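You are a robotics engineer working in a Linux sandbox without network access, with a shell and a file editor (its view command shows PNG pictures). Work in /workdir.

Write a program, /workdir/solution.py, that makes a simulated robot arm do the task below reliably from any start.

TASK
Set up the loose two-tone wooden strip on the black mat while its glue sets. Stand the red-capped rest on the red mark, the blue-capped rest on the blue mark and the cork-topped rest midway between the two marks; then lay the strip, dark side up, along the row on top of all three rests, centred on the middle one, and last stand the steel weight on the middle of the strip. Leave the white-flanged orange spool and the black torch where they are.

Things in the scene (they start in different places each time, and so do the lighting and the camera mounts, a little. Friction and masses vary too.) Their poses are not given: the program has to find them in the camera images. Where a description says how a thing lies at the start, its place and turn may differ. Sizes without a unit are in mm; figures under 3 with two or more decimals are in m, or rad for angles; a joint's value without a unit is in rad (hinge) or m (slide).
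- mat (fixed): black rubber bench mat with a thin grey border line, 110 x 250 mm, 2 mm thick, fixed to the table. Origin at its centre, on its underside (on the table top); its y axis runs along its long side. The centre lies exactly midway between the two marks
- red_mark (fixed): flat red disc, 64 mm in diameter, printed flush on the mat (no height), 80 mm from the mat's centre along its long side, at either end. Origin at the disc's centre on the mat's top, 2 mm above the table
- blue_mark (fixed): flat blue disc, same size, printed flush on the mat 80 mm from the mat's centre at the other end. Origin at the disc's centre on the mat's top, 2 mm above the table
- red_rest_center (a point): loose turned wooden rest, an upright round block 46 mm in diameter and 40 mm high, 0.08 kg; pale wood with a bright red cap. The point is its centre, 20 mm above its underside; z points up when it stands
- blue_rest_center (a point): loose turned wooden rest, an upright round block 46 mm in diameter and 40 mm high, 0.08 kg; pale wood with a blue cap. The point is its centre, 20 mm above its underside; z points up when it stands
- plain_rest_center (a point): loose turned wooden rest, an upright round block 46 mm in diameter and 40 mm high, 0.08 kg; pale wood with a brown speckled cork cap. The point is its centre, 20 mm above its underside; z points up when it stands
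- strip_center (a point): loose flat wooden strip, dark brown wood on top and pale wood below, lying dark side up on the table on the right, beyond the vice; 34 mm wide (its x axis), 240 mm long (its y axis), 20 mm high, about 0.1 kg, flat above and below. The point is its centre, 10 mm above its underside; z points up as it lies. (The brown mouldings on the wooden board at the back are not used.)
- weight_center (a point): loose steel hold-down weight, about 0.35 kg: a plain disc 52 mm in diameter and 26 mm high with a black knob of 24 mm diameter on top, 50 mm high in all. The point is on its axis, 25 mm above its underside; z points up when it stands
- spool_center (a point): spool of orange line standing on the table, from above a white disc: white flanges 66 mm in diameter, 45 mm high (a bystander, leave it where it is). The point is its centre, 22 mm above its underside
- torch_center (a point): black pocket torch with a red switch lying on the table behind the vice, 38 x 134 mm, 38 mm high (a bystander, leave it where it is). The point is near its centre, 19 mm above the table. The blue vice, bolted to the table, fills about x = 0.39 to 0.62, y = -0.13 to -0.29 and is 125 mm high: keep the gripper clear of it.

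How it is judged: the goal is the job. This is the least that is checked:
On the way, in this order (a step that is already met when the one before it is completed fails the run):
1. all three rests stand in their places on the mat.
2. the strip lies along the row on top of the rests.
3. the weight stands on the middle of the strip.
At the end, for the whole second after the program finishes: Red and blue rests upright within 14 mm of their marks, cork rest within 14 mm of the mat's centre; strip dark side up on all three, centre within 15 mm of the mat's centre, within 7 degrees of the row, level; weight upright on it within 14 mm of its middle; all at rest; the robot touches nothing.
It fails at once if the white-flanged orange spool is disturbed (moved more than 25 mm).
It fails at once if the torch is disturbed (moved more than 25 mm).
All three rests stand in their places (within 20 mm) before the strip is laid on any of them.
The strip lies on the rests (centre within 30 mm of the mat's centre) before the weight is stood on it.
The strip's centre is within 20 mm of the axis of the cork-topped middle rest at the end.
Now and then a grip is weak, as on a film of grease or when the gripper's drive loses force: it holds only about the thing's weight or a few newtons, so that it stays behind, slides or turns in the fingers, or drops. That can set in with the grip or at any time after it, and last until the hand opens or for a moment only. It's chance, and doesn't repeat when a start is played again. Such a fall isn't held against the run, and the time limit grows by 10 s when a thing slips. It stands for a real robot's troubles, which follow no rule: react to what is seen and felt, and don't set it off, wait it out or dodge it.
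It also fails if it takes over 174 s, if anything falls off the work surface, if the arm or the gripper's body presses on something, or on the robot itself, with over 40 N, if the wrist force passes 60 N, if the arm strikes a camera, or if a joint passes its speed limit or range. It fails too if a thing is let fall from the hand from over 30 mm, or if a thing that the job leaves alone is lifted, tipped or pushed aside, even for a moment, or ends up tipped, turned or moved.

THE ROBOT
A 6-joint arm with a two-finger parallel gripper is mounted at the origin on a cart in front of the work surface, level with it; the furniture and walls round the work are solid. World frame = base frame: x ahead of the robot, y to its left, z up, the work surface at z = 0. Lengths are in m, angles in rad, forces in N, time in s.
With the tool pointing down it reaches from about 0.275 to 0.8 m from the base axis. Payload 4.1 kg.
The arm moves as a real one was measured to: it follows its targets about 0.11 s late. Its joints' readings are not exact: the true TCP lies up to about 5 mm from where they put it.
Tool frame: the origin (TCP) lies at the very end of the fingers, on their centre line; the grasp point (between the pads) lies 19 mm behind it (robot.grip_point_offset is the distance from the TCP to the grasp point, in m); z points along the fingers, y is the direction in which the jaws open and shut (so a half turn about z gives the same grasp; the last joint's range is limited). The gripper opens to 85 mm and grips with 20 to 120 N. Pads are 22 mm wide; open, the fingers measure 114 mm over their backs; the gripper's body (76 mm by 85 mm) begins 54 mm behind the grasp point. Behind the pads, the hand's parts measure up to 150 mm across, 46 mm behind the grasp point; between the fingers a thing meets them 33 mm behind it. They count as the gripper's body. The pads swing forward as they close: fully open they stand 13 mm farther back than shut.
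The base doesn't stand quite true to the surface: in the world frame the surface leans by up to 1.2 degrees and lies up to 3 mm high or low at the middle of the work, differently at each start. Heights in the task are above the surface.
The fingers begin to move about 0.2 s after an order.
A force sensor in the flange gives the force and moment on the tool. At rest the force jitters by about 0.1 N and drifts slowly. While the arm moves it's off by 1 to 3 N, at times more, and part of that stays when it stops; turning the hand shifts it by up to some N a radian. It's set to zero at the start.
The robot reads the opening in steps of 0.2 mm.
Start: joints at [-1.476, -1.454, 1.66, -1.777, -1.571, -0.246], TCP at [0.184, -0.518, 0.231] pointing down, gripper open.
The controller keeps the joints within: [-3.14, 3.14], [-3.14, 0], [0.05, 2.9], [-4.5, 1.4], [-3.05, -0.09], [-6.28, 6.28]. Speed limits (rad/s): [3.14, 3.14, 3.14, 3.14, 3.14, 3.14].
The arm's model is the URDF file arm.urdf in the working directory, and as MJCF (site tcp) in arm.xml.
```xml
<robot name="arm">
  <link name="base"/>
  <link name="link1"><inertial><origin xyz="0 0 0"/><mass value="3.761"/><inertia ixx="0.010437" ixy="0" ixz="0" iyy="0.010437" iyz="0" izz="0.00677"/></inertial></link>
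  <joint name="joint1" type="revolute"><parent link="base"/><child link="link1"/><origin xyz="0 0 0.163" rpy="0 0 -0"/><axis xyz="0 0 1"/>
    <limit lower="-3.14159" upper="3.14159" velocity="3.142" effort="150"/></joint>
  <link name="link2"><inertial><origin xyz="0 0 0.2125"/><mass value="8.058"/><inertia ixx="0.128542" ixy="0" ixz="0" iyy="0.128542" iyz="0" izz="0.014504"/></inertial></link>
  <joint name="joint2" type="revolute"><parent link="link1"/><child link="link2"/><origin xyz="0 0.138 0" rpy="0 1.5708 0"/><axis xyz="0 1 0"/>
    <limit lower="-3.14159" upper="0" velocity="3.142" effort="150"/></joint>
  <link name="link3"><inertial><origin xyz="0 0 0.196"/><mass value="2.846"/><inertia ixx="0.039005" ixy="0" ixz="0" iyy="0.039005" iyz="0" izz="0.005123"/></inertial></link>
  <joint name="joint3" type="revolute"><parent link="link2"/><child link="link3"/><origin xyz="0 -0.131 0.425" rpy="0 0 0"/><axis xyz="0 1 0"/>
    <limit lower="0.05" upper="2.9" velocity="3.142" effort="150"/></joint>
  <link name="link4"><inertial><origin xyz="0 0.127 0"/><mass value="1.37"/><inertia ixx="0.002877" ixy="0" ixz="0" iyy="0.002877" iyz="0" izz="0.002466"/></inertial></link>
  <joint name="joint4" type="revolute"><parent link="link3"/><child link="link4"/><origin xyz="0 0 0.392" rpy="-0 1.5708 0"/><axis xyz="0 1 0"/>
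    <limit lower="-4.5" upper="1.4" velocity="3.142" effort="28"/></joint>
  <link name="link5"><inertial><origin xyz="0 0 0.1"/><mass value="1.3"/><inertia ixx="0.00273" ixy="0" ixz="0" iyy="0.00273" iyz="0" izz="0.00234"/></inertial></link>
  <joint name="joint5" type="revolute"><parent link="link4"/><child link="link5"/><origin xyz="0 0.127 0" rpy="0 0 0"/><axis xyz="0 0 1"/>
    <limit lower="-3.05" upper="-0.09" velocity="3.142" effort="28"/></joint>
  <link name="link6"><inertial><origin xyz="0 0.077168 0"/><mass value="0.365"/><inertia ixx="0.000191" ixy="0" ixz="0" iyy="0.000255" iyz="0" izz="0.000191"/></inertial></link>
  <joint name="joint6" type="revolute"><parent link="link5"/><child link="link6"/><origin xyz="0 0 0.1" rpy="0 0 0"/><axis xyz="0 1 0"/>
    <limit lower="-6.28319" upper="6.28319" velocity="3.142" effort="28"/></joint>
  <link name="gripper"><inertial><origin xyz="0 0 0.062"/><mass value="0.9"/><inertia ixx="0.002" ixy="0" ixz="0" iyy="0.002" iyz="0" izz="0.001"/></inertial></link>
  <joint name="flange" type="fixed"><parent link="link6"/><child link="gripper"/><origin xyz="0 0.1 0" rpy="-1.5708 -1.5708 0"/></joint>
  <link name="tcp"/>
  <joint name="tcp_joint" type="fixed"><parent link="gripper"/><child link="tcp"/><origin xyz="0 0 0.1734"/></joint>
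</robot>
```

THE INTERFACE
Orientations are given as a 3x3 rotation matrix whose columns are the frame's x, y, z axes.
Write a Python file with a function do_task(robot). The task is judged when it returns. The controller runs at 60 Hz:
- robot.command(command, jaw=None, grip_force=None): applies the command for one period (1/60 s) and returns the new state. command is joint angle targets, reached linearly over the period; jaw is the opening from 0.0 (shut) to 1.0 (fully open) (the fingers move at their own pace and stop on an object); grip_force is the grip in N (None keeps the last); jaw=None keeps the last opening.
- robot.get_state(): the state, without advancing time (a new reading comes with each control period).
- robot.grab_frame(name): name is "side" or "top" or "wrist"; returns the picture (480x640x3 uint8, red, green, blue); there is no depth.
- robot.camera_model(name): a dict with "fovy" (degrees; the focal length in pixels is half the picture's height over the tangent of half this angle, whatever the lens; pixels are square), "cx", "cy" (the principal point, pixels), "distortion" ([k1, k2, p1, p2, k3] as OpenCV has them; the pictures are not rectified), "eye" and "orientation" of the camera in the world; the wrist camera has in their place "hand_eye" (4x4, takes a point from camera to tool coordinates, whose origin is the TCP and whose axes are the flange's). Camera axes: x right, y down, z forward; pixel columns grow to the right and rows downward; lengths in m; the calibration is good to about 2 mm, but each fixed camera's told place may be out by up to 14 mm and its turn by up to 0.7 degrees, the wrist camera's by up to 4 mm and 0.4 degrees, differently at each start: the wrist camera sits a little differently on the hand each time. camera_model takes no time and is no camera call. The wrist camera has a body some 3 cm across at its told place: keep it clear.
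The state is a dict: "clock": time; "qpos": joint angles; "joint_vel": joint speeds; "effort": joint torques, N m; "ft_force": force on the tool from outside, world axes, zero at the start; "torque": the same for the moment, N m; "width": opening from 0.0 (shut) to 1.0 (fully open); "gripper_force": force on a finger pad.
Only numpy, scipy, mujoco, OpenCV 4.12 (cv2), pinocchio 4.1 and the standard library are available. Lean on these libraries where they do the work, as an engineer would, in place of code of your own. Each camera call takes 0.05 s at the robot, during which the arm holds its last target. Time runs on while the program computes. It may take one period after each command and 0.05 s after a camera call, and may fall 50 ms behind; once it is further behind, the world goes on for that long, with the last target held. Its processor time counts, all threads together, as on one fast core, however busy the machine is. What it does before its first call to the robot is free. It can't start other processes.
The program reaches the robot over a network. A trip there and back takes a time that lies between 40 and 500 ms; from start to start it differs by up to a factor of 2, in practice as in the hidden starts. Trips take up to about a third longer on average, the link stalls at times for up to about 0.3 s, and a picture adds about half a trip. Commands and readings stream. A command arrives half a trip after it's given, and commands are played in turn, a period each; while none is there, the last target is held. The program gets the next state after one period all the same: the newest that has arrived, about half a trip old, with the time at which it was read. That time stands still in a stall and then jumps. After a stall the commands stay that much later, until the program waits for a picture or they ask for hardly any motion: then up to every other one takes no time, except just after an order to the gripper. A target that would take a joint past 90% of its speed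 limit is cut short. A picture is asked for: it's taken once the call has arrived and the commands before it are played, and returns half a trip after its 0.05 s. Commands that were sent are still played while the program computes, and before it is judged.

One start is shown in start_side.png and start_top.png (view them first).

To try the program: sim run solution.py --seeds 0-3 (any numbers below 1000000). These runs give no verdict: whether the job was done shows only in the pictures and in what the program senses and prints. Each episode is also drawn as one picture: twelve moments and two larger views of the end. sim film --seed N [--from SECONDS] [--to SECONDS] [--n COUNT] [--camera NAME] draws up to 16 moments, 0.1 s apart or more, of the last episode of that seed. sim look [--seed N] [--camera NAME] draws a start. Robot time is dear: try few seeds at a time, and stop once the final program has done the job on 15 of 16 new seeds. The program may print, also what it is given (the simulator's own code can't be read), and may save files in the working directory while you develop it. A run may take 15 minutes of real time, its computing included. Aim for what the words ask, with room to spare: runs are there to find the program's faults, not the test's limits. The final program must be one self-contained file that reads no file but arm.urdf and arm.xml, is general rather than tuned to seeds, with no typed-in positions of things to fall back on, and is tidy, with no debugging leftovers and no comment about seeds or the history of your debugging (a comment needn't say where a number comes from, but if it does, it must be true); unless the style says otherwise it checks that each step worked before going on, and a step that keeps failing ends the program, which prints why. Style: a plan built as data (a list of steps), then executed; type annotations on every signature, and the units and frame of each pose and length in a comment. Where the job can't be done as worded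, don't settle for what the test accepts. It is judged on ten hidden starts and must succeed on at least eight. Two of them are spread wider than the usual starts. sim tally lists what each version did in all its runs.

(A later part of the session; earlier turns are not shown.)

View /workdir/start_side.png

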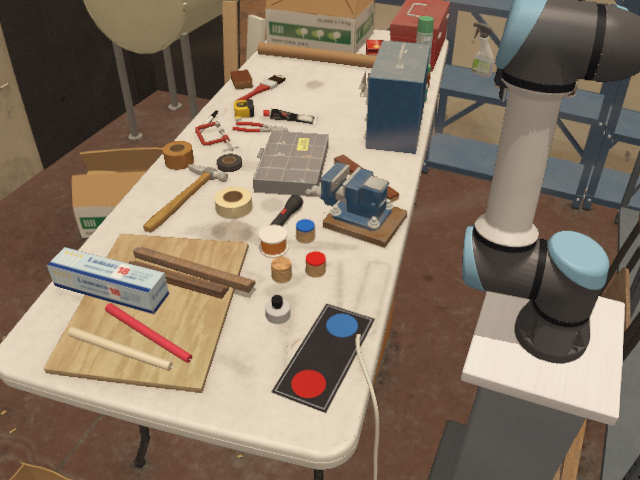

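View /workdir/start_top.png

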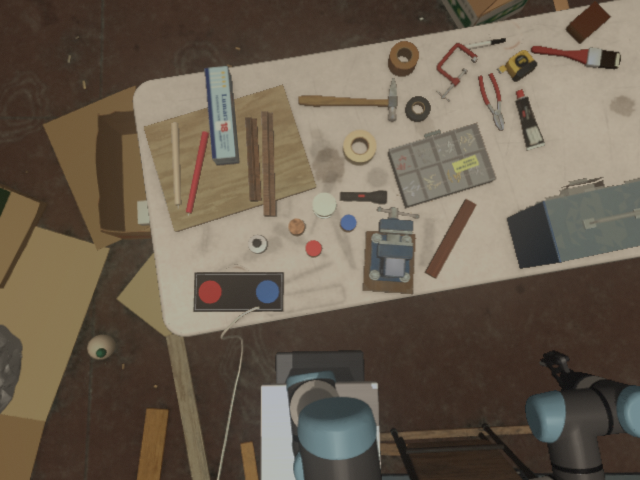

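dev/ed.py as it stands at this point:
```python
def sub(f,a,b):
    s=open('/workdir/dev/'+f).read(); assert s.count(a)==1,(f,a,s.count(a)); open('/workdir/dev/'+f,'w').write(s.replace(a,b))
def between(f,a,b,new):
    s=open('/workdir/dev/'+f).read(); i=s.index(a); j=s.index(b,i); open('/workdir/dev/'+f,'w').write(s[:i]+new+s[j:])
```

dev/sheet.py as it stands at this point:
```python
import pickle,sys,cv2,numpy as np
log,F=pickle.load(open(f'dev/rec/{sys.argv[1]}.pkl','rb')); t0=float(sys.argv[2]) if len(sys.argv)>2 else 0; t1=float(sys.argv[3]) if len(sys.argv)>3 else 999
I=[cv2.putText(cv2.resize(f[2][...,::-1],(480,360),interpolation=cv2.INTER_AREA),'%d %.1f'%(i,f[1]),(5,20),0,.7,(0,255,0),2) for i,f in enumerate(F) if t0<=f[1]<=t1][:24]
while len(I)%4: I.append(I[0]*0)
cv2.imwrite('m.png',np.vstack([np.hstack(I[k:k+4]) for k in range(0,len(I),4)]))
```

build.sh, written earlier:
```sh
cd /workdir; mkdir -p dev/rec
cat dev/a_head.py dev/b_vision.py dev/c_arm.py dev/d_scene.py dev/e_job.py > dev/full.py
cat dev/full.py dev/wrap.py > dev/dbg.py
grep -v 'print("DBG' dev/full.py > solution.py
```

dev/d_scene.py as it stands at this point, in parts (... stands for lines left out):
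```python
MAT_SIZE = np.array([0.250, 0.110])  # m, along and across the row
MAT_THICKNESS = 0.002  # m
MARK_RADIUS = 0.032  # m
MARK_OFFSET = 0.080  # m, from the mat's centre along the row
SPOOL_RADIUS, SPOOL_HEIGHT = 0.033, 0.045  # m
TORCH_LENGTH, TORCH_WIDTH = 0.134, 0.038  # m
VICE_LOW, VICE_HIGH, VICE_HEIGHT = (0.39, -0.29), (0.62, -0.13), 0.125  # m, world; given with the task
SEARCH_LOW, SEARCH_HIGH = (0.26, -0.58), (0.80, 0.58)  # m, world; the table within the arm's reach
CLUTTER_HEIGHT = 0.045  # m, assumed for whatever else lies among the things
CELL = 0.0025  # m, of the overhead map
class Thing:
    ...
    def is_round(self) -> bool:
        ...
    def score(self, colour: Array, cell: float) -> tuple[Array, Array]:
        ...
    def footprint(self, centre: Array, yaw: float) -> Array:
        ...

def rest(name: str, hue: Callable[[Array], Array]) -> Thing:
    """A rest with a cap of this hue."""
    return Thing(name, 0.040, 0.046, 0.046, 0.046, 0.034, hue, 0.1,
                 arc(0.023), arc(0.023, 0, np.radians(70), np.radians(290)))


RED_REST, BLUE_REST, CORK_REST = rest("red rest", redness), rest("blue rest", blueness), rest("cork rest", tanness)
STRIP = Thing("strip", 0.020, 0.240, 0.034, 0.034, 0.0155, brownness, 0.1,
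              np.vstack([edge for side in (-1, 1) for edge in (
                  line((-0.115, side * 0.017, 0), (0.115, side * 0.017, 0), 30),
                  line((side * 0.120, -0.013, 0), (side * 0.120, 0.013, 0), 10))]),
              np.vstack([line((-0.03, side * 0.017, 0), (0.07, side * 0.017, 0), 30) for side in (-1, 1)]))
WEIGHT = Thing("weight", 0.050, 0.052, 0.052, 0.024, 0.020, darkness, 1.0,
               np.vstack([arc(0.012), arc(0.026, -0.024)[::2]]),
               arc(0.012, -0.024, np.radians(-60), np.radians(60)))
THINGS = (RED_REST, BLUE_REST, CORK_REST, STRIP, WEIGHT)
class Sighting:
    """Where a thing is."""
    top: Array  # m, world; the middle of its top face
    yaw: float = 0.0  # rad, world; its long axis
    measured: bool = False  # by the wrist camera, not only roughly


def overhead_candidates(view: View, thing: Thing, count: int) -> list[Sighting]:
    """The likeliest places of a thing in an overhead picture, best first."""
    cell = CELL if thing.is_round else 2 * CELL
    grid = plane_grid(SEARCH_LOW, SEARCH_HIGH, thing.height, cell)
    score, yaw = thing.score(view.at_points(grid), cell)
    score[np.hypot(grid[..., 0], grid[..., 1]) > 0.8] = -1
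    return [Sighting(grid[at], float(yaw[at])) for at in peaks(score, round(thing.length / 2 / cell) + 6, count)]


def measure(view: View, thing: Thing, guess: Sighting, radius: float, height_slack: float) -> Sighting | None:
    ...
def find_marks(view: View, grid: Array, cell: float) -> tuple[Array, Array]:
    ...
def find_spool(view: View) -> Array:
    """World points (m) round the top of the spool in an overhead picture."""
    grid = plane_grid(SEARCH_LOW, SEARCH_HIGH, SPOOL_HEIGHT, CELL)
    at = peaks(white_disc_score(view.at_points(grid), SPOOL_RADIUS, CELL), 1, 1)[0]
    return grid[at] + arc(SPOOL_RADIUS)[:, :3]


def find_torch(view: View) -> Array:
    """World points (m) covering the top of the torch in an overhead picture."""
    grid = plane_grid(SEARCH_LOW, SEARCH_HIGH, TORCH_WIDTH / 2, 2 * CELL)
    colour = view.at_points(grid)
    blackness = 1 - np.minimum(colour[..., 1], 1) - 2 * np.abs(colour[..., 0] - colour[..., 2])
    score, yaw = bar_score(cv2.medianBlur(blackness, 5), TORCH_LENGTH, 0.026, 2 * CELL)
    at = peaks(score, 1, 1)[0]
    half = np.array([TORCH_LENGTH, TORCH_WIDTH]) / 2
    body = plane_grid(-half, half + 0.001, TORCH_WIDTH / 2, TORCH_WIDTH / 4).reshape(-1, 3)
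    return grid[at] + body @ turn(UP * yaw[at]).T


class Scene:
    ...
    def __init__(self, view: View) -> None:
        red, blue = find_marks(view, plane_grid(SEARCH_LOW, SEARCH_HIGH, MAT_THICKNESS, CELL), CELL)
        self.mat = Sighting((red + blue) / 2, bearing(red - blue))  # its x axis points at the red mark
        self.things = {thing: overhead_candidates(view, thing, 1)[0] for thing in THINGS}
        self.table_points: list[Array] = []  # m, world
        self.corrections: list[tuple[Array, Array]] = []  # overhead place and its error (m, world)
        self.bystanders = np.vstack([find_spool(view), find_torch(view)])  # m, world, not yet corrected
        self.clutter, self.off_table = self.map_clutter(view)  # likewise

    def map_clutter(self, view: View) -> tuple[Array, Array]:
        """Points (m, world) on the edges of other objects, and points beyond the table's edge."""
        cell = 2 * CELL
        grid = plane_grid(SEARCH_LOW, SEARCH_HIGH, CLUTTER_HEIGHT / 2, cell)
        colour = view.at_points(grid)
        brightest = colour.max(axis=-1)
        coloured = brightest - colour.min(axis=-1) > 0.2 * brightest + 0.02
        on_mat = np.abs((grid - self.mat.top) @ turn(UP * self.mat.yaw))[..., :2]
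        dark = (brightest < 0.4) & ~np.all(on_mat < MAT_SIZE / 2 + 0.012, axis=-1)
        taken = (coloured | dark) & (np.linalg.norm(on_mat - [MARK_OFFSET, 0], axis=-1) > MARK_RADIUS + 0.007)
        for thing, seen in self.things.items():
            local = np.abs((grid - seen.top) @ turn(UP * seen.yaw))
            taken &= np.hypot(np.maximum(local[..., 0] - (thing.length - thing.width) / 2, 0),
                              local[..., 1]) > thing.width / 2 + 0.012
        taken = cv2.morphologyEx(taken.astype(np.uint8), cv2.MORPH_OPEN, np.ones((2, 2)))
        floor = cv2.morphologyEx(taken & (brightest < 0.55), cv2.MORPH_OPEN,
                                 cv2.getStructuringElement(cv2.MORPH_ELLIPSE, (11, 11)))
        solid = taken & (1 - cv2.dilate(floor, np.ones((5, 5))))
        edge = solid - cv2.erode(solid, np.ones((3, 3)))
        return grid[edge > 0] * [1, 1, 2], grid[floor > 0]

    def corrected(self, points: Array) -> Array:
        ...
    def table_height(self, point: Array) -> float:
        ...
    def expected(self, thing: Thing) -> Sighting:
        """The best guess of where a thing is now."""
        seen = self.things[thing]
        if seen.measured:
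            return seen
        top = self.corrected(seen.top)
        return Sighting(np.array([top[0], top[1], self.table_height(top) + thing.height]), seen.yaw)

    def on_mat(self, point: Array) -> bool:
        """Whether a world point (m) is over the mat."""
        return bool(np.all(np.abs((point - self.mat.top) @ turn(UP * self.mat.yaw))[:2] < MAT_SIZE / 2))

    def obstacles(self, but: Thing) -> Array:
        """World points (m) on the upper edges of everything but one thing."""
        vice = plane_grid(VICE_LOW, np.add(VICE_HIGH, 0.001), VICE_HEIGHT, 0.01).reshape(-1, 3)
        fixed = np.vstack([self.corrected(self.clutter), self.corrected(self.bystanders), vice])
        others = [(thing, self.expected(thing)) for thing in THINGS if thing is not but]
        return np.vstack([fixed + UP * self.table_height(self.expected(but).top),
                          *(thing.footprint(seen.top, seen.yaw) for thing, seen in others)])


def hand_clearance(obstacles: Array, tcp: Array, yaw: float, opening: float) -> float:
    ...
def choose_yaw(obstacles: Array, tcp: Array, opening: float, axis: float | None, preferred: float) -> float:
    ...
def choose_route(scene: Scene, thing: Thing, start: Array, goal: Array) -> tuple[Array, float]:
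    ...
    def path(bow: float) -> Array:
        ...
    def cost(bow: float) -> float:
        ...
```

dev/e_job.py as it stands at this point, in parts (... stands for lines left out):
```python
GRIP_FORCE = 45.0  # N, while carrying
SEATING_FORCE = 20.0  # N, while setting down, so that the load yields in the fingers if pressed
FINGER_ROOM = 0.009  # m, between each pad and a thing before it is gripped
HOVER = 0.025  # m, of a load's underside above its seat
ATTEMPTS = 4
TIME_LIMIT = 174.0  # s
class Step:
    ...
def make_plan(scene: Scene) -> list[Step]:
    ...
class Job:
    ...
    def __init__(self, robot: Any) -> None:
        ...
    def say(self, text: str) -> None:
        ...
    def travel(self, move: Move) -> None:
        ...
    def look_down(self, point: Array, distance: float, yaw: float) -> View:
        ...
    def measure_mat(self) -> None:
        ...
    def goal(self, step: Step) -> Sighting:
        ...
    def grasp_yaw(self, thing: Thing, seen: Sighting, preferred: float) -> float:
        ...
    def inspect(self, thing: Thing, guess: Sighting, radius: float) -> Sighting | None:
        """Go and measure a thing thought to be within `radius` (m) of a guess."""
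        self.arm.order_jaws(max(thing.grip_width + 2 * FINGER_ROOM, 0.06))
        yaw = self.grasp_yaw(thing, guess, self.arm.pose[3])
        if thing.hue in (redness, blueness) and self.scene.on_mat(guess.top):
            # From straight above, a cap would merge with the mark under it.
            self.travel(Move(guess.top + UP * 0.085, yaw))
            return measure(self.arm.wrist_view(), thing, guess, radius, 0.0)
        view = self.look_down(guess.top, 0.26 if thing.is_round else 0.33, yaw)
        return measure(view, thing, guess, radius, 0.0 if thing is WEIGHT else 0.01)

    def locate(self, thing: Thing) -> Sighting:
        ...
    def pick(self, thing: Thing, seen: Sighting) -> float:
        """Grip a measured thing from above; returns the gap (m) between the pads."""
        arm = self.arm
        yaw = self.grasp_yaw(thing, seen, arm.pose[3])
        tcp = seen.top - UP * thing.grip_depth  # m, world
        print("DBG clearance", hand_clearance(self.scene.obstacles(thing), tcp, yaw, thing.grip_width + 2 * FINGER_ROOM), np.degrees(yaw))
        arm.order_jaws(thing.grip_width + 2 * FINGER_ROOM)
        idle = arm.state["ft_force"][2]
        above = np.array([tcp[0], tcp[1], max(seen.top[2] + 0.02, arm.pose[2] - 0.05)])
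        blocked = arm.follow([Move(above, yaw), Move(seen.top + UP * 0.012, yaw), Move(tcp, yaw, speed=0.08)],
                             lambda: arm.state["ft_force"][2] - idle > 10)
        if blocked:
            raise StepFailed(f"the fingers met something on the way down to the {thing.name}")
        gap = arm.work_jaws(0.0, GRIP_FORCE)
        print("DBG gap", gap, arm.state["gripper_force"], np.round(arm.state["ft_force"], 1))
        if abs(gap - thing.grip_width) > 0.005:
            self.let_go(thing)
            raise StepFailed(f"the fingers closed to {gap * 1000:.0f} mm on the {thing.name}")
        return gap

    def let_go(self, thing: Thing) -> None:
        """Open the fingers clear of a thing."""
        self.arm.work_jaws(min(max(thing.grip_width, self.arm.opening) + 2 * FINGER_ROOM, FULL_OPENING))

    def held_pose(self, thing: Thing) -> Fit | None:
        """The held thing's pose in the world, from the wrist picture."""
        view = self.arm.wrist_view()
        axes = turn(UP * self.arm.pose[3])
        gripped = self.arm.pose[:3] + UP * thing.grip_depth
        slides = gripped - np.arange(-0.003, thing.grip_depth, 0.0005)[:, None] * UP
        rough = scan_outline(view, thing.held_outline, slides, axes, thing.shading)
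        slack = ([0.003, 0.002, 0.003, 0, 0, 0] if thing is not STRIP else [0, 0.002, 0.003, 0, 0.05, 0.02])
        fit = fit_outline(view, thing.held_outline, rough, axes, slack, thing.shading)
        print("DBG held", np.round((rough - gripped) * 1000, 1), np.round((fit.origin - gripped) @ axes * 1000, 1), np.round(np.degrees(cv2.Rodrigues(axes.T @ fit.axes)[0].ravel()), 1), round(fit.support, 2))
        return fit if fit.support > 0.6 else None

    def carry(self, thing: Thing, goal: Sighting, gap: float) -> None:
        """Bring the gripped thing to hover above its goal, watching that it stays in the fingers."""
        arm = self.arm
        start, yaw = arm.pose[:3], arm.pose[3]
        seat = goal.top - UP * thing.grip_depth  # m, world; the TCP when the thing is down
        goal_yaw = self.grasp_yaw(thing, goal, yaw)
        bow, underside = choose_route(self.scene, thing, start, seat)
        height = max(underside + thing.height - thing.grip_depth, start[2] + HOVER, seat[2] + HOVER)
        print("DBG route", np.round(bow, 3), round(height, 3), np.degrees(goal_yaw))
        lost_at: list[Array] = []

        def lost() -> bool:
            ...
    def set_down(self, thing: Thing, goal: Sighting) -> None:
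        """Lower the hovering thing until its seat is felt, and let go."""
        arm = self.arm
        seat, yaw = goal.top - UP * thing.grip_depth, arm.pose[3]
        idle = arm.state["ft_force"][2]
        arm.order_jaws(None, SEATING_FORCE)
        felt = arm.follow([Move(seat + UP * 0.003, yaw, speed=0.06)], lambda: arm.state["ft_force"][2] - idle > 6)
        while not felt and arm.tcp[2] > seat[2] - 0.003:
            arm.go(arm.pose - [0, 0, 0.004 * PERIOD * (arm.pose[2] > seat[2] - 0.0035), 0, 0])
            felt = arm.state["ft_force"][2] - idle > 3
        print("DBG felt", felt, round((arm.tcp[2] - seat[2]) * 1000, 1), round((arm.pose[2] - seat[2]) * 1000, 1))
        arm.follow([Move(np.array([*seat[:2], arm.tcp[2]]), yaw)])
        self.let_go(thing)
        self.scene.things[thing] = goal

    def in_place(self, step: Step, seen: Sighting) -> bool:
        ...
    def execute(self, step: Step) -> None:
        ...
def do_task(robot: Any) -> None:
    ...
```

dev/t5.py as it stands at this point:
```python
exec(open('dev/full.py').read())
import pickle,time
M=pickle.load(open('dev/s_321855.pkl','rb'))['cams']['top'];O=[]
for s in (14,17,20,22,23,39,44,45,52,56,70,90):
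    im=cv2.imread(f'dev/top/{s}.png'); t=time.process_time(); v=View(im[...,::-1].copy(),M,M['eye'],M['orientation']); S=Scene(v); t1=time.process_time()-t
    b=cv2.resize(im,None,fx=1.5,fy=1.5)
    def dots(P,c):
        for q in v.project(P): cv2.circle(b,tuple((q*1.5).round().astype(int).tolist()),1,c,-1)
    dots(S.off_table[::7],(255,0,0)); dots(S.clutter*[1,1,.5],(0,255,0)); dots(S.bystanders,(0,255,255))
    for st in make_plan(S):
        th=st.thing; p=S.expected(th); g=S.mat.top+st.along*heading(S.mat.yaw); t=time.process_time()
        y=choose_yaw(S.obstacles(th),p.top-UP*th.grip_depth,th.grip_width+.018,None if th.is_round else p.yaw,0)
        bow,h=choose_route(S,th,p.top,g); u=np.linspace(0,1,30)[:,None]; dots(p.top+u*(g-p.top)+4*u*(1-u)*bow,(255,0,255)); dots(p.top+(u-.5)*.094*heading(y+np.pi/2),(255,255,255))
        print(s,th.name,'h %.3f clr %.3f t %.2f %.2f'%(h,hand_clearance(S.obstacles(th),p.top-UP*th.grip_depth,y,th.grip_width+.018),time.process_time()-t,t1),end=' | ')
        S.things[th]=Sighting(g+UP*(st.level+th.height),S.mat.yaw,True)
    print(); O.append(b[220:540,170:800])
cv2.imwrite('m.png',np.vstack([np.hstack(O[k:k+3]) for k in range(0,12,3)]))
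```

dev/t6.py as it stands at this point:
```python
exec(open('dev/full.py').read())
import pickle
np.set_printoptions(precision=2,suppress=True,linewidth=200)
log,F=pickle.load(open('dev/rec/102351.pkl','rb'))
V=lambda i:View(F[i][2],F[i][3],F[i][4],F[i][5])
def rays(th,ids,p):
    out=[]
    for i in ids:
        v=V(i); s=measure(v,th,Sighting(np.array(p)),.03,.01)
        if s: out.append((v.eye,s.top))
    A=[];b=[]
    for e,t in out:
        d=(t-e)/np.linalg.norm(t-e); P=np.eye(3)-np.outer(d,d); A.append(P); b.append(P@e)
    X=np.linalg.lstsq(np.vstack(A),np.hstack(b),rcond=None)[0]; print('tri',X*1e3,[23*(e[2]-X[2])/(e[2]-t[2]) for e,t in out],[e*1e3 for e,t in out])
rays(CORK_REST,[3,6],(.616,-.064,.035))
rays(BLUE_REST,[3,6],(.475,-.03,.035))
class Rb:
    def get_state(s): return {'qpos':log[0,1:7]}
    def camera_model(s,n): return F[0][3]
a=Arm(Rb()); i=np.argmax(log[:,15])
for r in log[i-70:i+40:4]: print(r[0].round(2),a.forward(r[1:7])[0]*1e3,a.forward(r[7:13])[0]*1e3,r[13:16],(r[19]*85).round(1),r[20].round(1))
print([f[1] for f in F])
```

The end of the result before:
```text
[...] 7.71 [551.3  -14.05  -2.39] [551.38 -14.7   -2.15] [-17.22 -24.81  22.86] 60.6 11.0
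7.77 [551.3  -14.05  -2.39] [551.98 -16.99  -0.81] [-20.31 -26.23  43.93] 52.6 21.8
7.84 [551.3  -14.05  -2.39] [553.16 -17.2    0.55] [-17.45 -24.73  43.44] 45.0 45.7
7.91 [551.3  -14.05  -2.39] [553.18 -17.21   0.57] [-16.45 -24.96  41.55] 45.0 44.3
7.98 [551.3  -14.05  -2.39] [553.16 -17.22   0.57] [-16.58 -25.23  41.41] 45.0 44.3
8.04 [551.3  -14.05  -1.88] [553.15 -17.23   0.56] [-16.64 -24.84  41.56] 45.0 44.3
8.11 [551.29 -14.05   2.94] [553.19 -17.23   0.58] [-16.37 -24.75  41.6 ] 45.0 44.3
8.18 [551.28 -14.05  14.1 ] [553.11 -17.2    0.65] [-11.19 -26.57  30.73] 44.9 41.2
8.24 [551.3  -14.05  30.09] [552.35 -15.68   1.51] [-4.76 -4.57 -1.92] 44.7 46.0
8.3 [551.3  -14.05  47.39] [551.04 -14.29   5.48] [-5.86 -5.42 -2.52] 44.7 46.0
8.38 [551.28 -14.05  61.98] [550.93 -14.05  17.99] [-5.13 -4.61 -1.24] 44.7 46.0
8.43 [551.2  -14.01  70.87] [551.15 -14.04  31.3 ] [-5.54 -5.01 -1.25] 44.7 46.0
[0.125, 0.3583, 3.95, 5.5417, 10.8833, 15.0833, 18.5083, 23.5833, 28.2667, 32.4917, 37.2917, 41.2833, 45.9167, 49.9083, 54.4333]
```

```bash
cd /workdir/dev; python - <<'E'
from ed import *
between('d_scene.py','    return Thing(name, 0.040','RED_REST, BLUE','''    cap = 0.0222  # m, radius; triangulated in wrist pictures, where it is a little less than the body's
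    return Thing(name, 0.040, 0.046, 0.046, 0.046, 0.031, hue, 0.1, arc(cap),
                 np.vstack([arc(cap, 0, -2.4, 2.4), arc(0.0228, -0.040, -1.0, 1.0)[::2]]))


''')
sub('d_scene.py','def find_torch(view: View) -> Array:','def find_torch(view: View, mat: Sighting) -> Array:')
sub('d_scene.py','''0.026, 2 * CELL)
''','''0.026, 2 * CELL)
    score[over_mat(grid, mat, 0.015)] = -1
''')
sub('d_scene.py','find_torch(view)]','find_torch(view, self.mat)]')
sub('d_scene.py','def overhead_candidates','''def over_mat(points: Array, mat: Sighting, margin: float = 0.0) -> Array:
    """Whether world points (m) are over the mat, or within `margin` (m) of it."""
    return np.all(np.abs((points - mat.top) @ turn(UP * mat.yaw))[..., :2] < MAT_SIZE / 2 + margin, axis=-1)


def overhead_candidates''')
between('d_scene.py','    def on_mat','    def obstacles','')
sub('e_job.py','self.scene.on_mat(guess.top)','over_mat(guess.top, self.scene.mat)')
sub('d_scene.py','0.2 * brightest + 0.02','np.maximum(0.2 * brightest + 0.02, 0.08)')
sub('d_scene.py','~np.all(on_mat < MAT_SIZE / 2 + 0.012, axis=-1)','~over_mat(grid, self.mat, 0.012)')
between('e_job.py','    def held_pose','    def carry','''    def held_pose(self, thing: Thing) -> Fit | None:
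        """The pose in the world of the thing in the fingers, where it may have slid or turned."""
        view = self.arm.wrist_view()
        level = turn(UP * self.arm.pose[3])
        pivot = self.arm.pose[:3] + UP * thing.grip_depth / 2  # m, world; where the pads hold it
        slides = np.arange(-0.003, thing.grip_depth, 0.0005)[:, None] * UP
        slack = [0.002 * thing.is_round, 0.002, 0.003, 0, 0.05, 0.02 * (not thing.is_round)]
        for pitch in np.radians([0, 8, -8, 16, -16, 24, -24]):
            axes = level @ turn([0, pitch, 0])
            tops = pivot + axes[:, 2] * thing.grip_depth / 2 - slides
            rough = scan_outline(view, thing.held_outline, tops, axes, 0.5)
            fit = fit_outline(view, thing.held_outline, rough, axes, slack, 0.5, (6, 4, 2.5))
            print("DBG held", np.round((fit.origin - self.arm.pose[:3] - UP * thing.grip_depth) @ level * 1000, 1), np.round(np.degrees(cv2.Rodrigues(level.T @ fit.axes)[0].ravel()), 1), round(fit.support, 2))
            if fit.support > 0.5:
                return fit
        return None

''')
between('e_job.py','        felt = arm.follow','        self.let_go(thing)\n        self.scene','''        felt = arm.follow([Move(seat + UP * 0.003, yaw, speed=0.06)], lambda: arm.state["ft_force"][2] - idle > 6)
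        while not felt and arm.tcp[2] > seat[2] - 0.004:
            step = min(max(arm.pose[2] - arm.tcp[2] + 0.0013, 0.0), 0.006 * PERIOD)
            arm.go(arm.pose - [0, 0, step, 0, 0])
            felt = arm.state["ft_force"][2] - idle > 3
        print("DBG felt", felt, round((arm.tcp[2] - seat[2]) * 1000, 1), round((arm.pose[2] - seat[2]) * 1000, 1))
        arm.follow([Move(np.array([*seat[:2], arm.tcp[2]]), yaw)])
''')
E
cd ..; sed -i '1a from __future__ import annotations' /dev/null 2>/dev/null; sh dev/build.sh; sim run dev/dbg.py --seeds 20 | tee o.txt; python dev/sheet.py $(awk '/TAG/{print $2}' o.txt)
```

View /workdir/m.png

```text
seed 20: ran (60.76 s, 0.29 s of it while the program computed)
  peaks (forces smoothed over 0.04 s; joint_speed as a share of its limit): {'wrist_N': 22.61, 'joint_speed': 0.62}
  printed:
    DBG mat [4.452e-01 3.042e-01 3.000e-04] [ 0.0052  0.0117 -0.0017] 1.0 103.3864721327136
    DBG measure red rest [ 0.5513 -0.014   0.0409] [-0.0014 -0.0007  0.0025] 0.57 1.0
    DBG err [ 124.6 -396.1    1.1] 0.0
    DBG clearance 0.028927394740240846 -1.4571790776739557
    DBG gap 0.04433536299765808 45.41019063675776 [-5.4 -5.   4.9]
    DBG route [-0.029 -0.009  0.   ] 0.09 83.83759788983029
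    DBG held [ 0.3 -0.   1.4] [-0.   0.1 -0. ] 0.94
    DBG felt True -2.5 -3.6
    DBG measure red rest [0.4259 0.3834 0.0397] [-0.0008  0.0014  0.    ] 0.28 0.9
    DBG err [-0.8  1.4  0. ] 0.0
      14.4 s  the red rest is in place
    DBG measure cork rest [ 0.6163 -0.0643  0.0433] [-0.0001 -0.0028  0.002 ] 0.35 1.0
    DBG err [ 171.1 -368.5    3. ] 0.0
    DBG clearance 0.010756991564377254 -77.95469761625499
    DBG gap 0.04433536299765808 45.69544178782962 [0.5 0.3 4.6]
    DBG route [-0.054 -0.025  0.   ] 0.081 -61.65716022180127
    DBG held [ 0.  -0.2 -1.8] [-0.   0.2 -0. ] 0.86
    DBG felt True 0.7 -0.5
    DBG measure cork rest [0.4448 0.3041 0.0407] [-0.0004 -0.0001  0.0004] 0.32 1.0
    DBG err [-0.4 -0.1  0.4] 0.0
      26.9 s  the cork rest is in place
    DBG measure blue rest [ 0.4748 -0.0269  0.0398] [-0.0016  0.0001 -0.0008] 0.6 1.0
    DBG err [  11.  -253.3   -1.2] 0.0
    DBG clearance 0.02500793800572151 -51.24071488756206
    DBG gap 0.04433536299765808 45.3501712490106 [-2.9 -0.4  5.4]
    DBG route [-0. -0.  0.] 0.035 -51.98063271290764
    DBG held [ 0.5 -0.2  1.1] [ 0. -0.  0.] 0.83
    DBG felt False -4.6 -5.1
    DBG measure blue rest [0.4639 0.2259 0.0409] [ 0.0001 -0.0005  0.    ] 0.42 0.75
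    DBG err [ 0.1 -0.5  0. ] 0.0
      37.3 s  the blue rest is in place
    DBG measure strip [ 0.5052 -0.4156  0.0268] [-0.0033  0.0045  0.0049] 0.31 0.97
    DBG err [  59.9 -719.8  -33.6] 79.7
    DBG clearance 0.04859294948851363 3.0577011185862757
    DBG gap 0.032731967213114756 46.975617706775665 [-4.6 -5.8  2.3]
    DBG route [ 0.015  0.001 -0.   ] 0.157 103.3864721327136
    DBG held [ 0.   0.  -0.3] [-0.  -1.4 -0.1] 0.85
    DBG felt True -0.5 -1.7
    DBG measure strip [0.4444 0.3035 0.0586] [-0.0009 -0.0007 -0.0017] 0.22 0.95
    DBG err [-0.9 -0.7 -1.7] 0.1
      50.3 s  the strip is in place
    DBG measure weight [0.5583 0.11   0.0506] [-0.0028 -0.0005  0.    ] 0.49 0.74
    DBG err [ 113.  -194.2  -59.8] 0.0
    DBG clearance 0.02785049375849829 101.14416736812912
    DBG gap 0.021994496487119437 43.97222672821954 [  1.3 -12.4   3. ]
    DBG route [ 0.058  0.034 -0.   ] 0.115 100.34283977819875
    DBG held [ 0.   0.  -6.5] [0. 0. 0.] 0.0
    DBG held [ 1.4  0.  -9.6] [-0.  8.  0.] 0.0
    DBG held [-1.4 -0.  -4.6] [ 0. -8.  0.] 0.0
    DBG held [ 4.7 -0.1  8.4] [ 0.  15.1 -0. ] 0.98
    DBG felt True -1.4 -2.3
    DBG measure weight [0.4444 0.3039 0.1103] [-0.0008 -0.0003  0.    ] 0.53 0.56
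    DBG err [-0.8 -0.3  0. ] 0.0
      59.4 s  the weight is in place
      59.4 s  done
    TAG 102351
seed 20 drawn, picture: /workdir/pics/film_6_20.png
1 run
```

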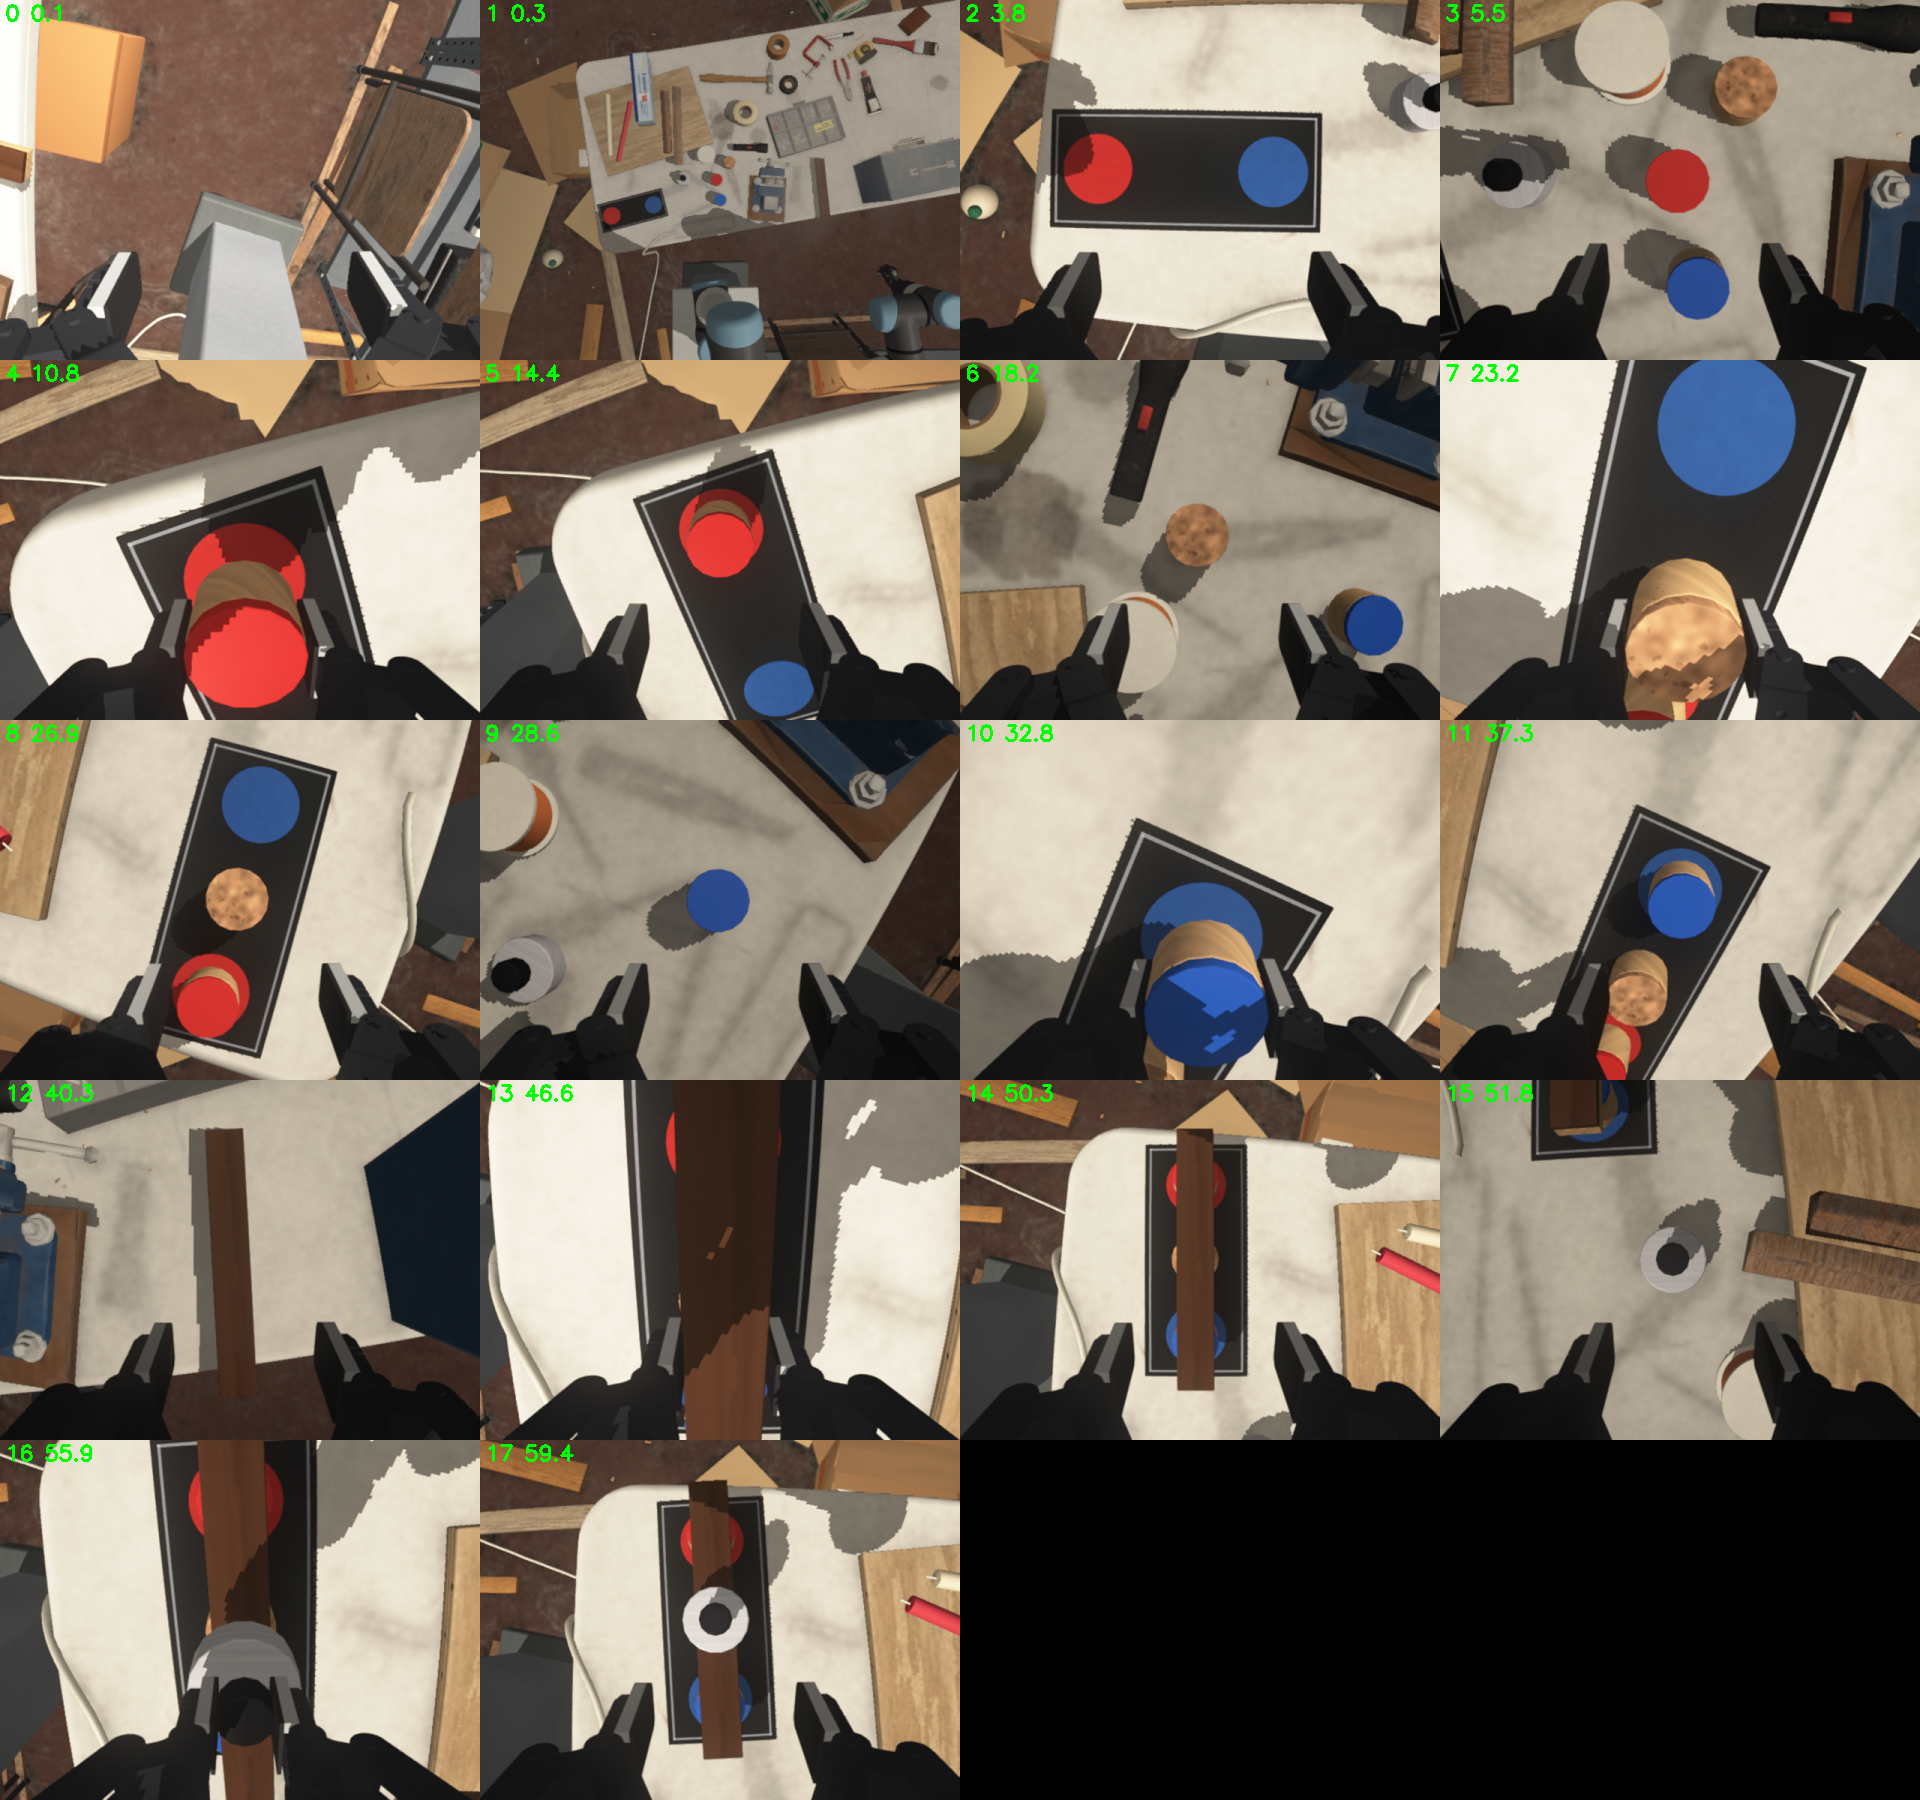

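```bash
cd /workdir; python - <<'E'
import pickle,cv2,numpy as np
exec(open('dev/full.py').read())
log,F=pickle.load(open('dev/rec/102351.pkl','rb'))
class Rb:
    def get_state(s): return {'qpos':log[0,1:7]}
    def camera_model(s,n): return F[0][3]
a=Arm(Rb()); f=F[16]; r=log[np.searchsorted(log[:,0],f[1])-2]; p,R=a.forward(r[1:7]); v=View(*f[2:])
g=(255*(f[2]/255.)**.5).astype(np.uint8)[...,::-1]
b=cv2.resize(g,None,fx=4,fy=4,interpolation=cv2.INTER_CUBIC); b0=b.copy()
for o,c in((arc(.012),(0,255,0)),(arc(.012,-.024),(255,0,0)),(arc(.026,-.024),(0,0,255)),(arc(.026,-.05),(0,255,255))):
    for q in v.place_outline(o,p+UP*.02,turn(UP*bearing(R[:,0])))[0]: cv2.circle(b,tuple((q*4+1.5).round().astype(int).tolist()),2,c,-1)
s=cv2.resize((255*(F[11-2][2]/255.)**.5).astype(np.uint8)[310:420,20:130,::-1],(800,880))
cv2.imwrite('m.png',np.hstack([b0[880:1760,900:1700],b[880:1760,900:1700],s[:,:400]]))
E
cat dev/e_job.py | sed -n 125,200p
```

View /workdir/m.png

View /workdir/pics/film_6_20.png

```text
        print("DBG clearance", hand_clearance(self.scene.obstacles(thing), tcp, yaw, thing.grip_width + 2 * FINGER_ROOM), np.degrees(yaw))
        arm.order_jaws(thing.grip_width + 2 * FINGER_ROOM)
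        idle = arm.state["ft_force"][2]
        above = np.array([tcp[0], tcp[1], max(seen.top[2] + 0.02, arm.pose[2] - 0.05)])
        blocked = arm.follow([Move(above, yaw), Move(seen.top + UP * 0.012, yaw), Move(tcp, yaw, speed=0.08)],
                             lambda: arm.state["ft_force"][2] - idle > 10)
        if blocked:
            raise StepFailed(f"the fingers met something on the way down to the {thing.name}")
        gap = arm.work_jaws(0.0, GRIP_FORCE)
        print("DBG gap", gap, arm.state["gripper_force"], np.round(arm.state["ft_force"], 1))
        if abs(gap - thing.grip_width) > 0.005:
            self.let_go(thing)
            raise StepFailed(f"the fingers closed to {gap * 1000:.0f} mm on the {thing.name}")
        return gap

    def let_go(self, thing: Thing) -> None:
        """Open the fingers clear of a thing."""
        self.arm.work_jaws(min(max(thing.grip_width, self.arm.opening) + 2 * FINGER_ROOM, FULL_OPENING))

    def held_pose(self, thing: Thing) -> Fit | None:
        """The pose in the world of the thing in the fingers, where it may have slid or turned."""
        view = self.arm.wrist_view()
        level = turn(UP * self.arm.pose[3])
        pivot = self.arm.pose[:3] + UP * thing.grip_depth / 2  # m, world; where the pads hold it
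        slides = np.arange(-0.003, thing.grip_depth, 0.0005)[:, None] * UP
        slack = [0.002 * thing.is_round, 0.002, 0.003, 0, 0.05, 0.02 * (not thing.is_round)]
        for pitch in np.radians([0, 8, -8, 16, -16, 24, -24]):
            axes = level @ turn([0, pitch, 0])
            tops = pivot + axes[:, 2] * thing.grip_depth / 2 - slides
            rough = scan_outline(view, thing.held_outline, tops, axes, 0.5)
            fit = fit_outline(view, thing.held_outline, rough, axes, slack, 0.5, (6, 4, 2.5))
            print("DBG held", np.round((fit.origin - self.arm.pose[:3] - UP * thing.grip_depth) @ level * 1000, 1), np.round(np.degrees(cv2.Rodrigues(level.T @ fit.axes)[0].ravel()), 1), round(fit.support, 2))
            if fit.support > 0.5:
                return fit
        return None

    def carry(self, thing: Thing, goal: Sighting, gap: float) -> None:
        """Bring the gripped thing to hover above its goal, watching that it stays in the fingers."""
        arm = self.arm
        start, yaw = arm.pose[:3], arm.pose[3]
        seat = goal.top - UP * thing.grip_depth  # m, world; the TCP when the thing is down
        goal_yaw = self.grasp_yaw(thing, goal, yaw)
        bow, underside = choose_route(self.scene, thing, start, seat)
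        height = max(underside + thing.height - thing.grip_depth, start[2] + HOVER, seat[2] + HOVER)
        print("DBG route", np.round(bow, 3), round(height, 3), np.degrees(goal_yaw))
        lost_at: list[Array] = []

        def lost() -> bool:
            if not lost_at and arm.opening < gap - 0.006:
                lost_at.append(arm.tcp)
            return bool(lost_at)

        arm.follow([Move(np.array([*start[:2], height]), yaw, speed=0.3),
                    Move(np.array([*seat[:2], height]), goal_yaw, bow=bow),
                    Move(seat + UP * HOVER, goal_yaw, speed=0.25)], lost)
        if not lost():
            self.held_pose(thing)
        if lost():
            self.scene.things[thing] = Sighting(np.array([*lost_at[0][:2], self.scene.things[thing].top[2]]), yaw, True)
            raise StepFailed(f"the {thing.name} slipped out of the fingers at {np.round(lost_at[0], 3)}")

    def set_down(self, thing: Thing, goal: Sighting) -> None:
        """Lower the hovering thing until its seat is felt, and let go."""
        arm = self.arm
        seat, yaw = goal.top - UP * thing.grip_depth, arm.pose[3]
        idle = arm.state["ft_force"][2]
        arm.order_jaws(None, SEATING_FORCE)
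        felt = arm.follow([Move(seat + UP * 0.003, yaw, speed=0.06)], lambda: arm.state["ft_force"][2] - idle > 6)
        while not felt and arm.tcp[2] > seat[2] - 0.004:
            step = min(max(arm.pose[2] - arm.tcp[2] + 0.0013, 0.0), 0.006 * PERIOD)
            arm.go(arm.pose - [0, 0, step, 0, 0])
            felt = arm.state["ft_force"][2] - idle > 3
        print("DBG felt", felt, round((arm.tcp[2] - seat[2]) * 1000, 1), round((arm.pose[2] - seat[2]) * 1000, 1))
        arm.follow([Move(np.array([*seat[:2], arm.tcp[2]]), yaw)])
        self.let_go(thing)
        self.scene.things[thing] = goal
```

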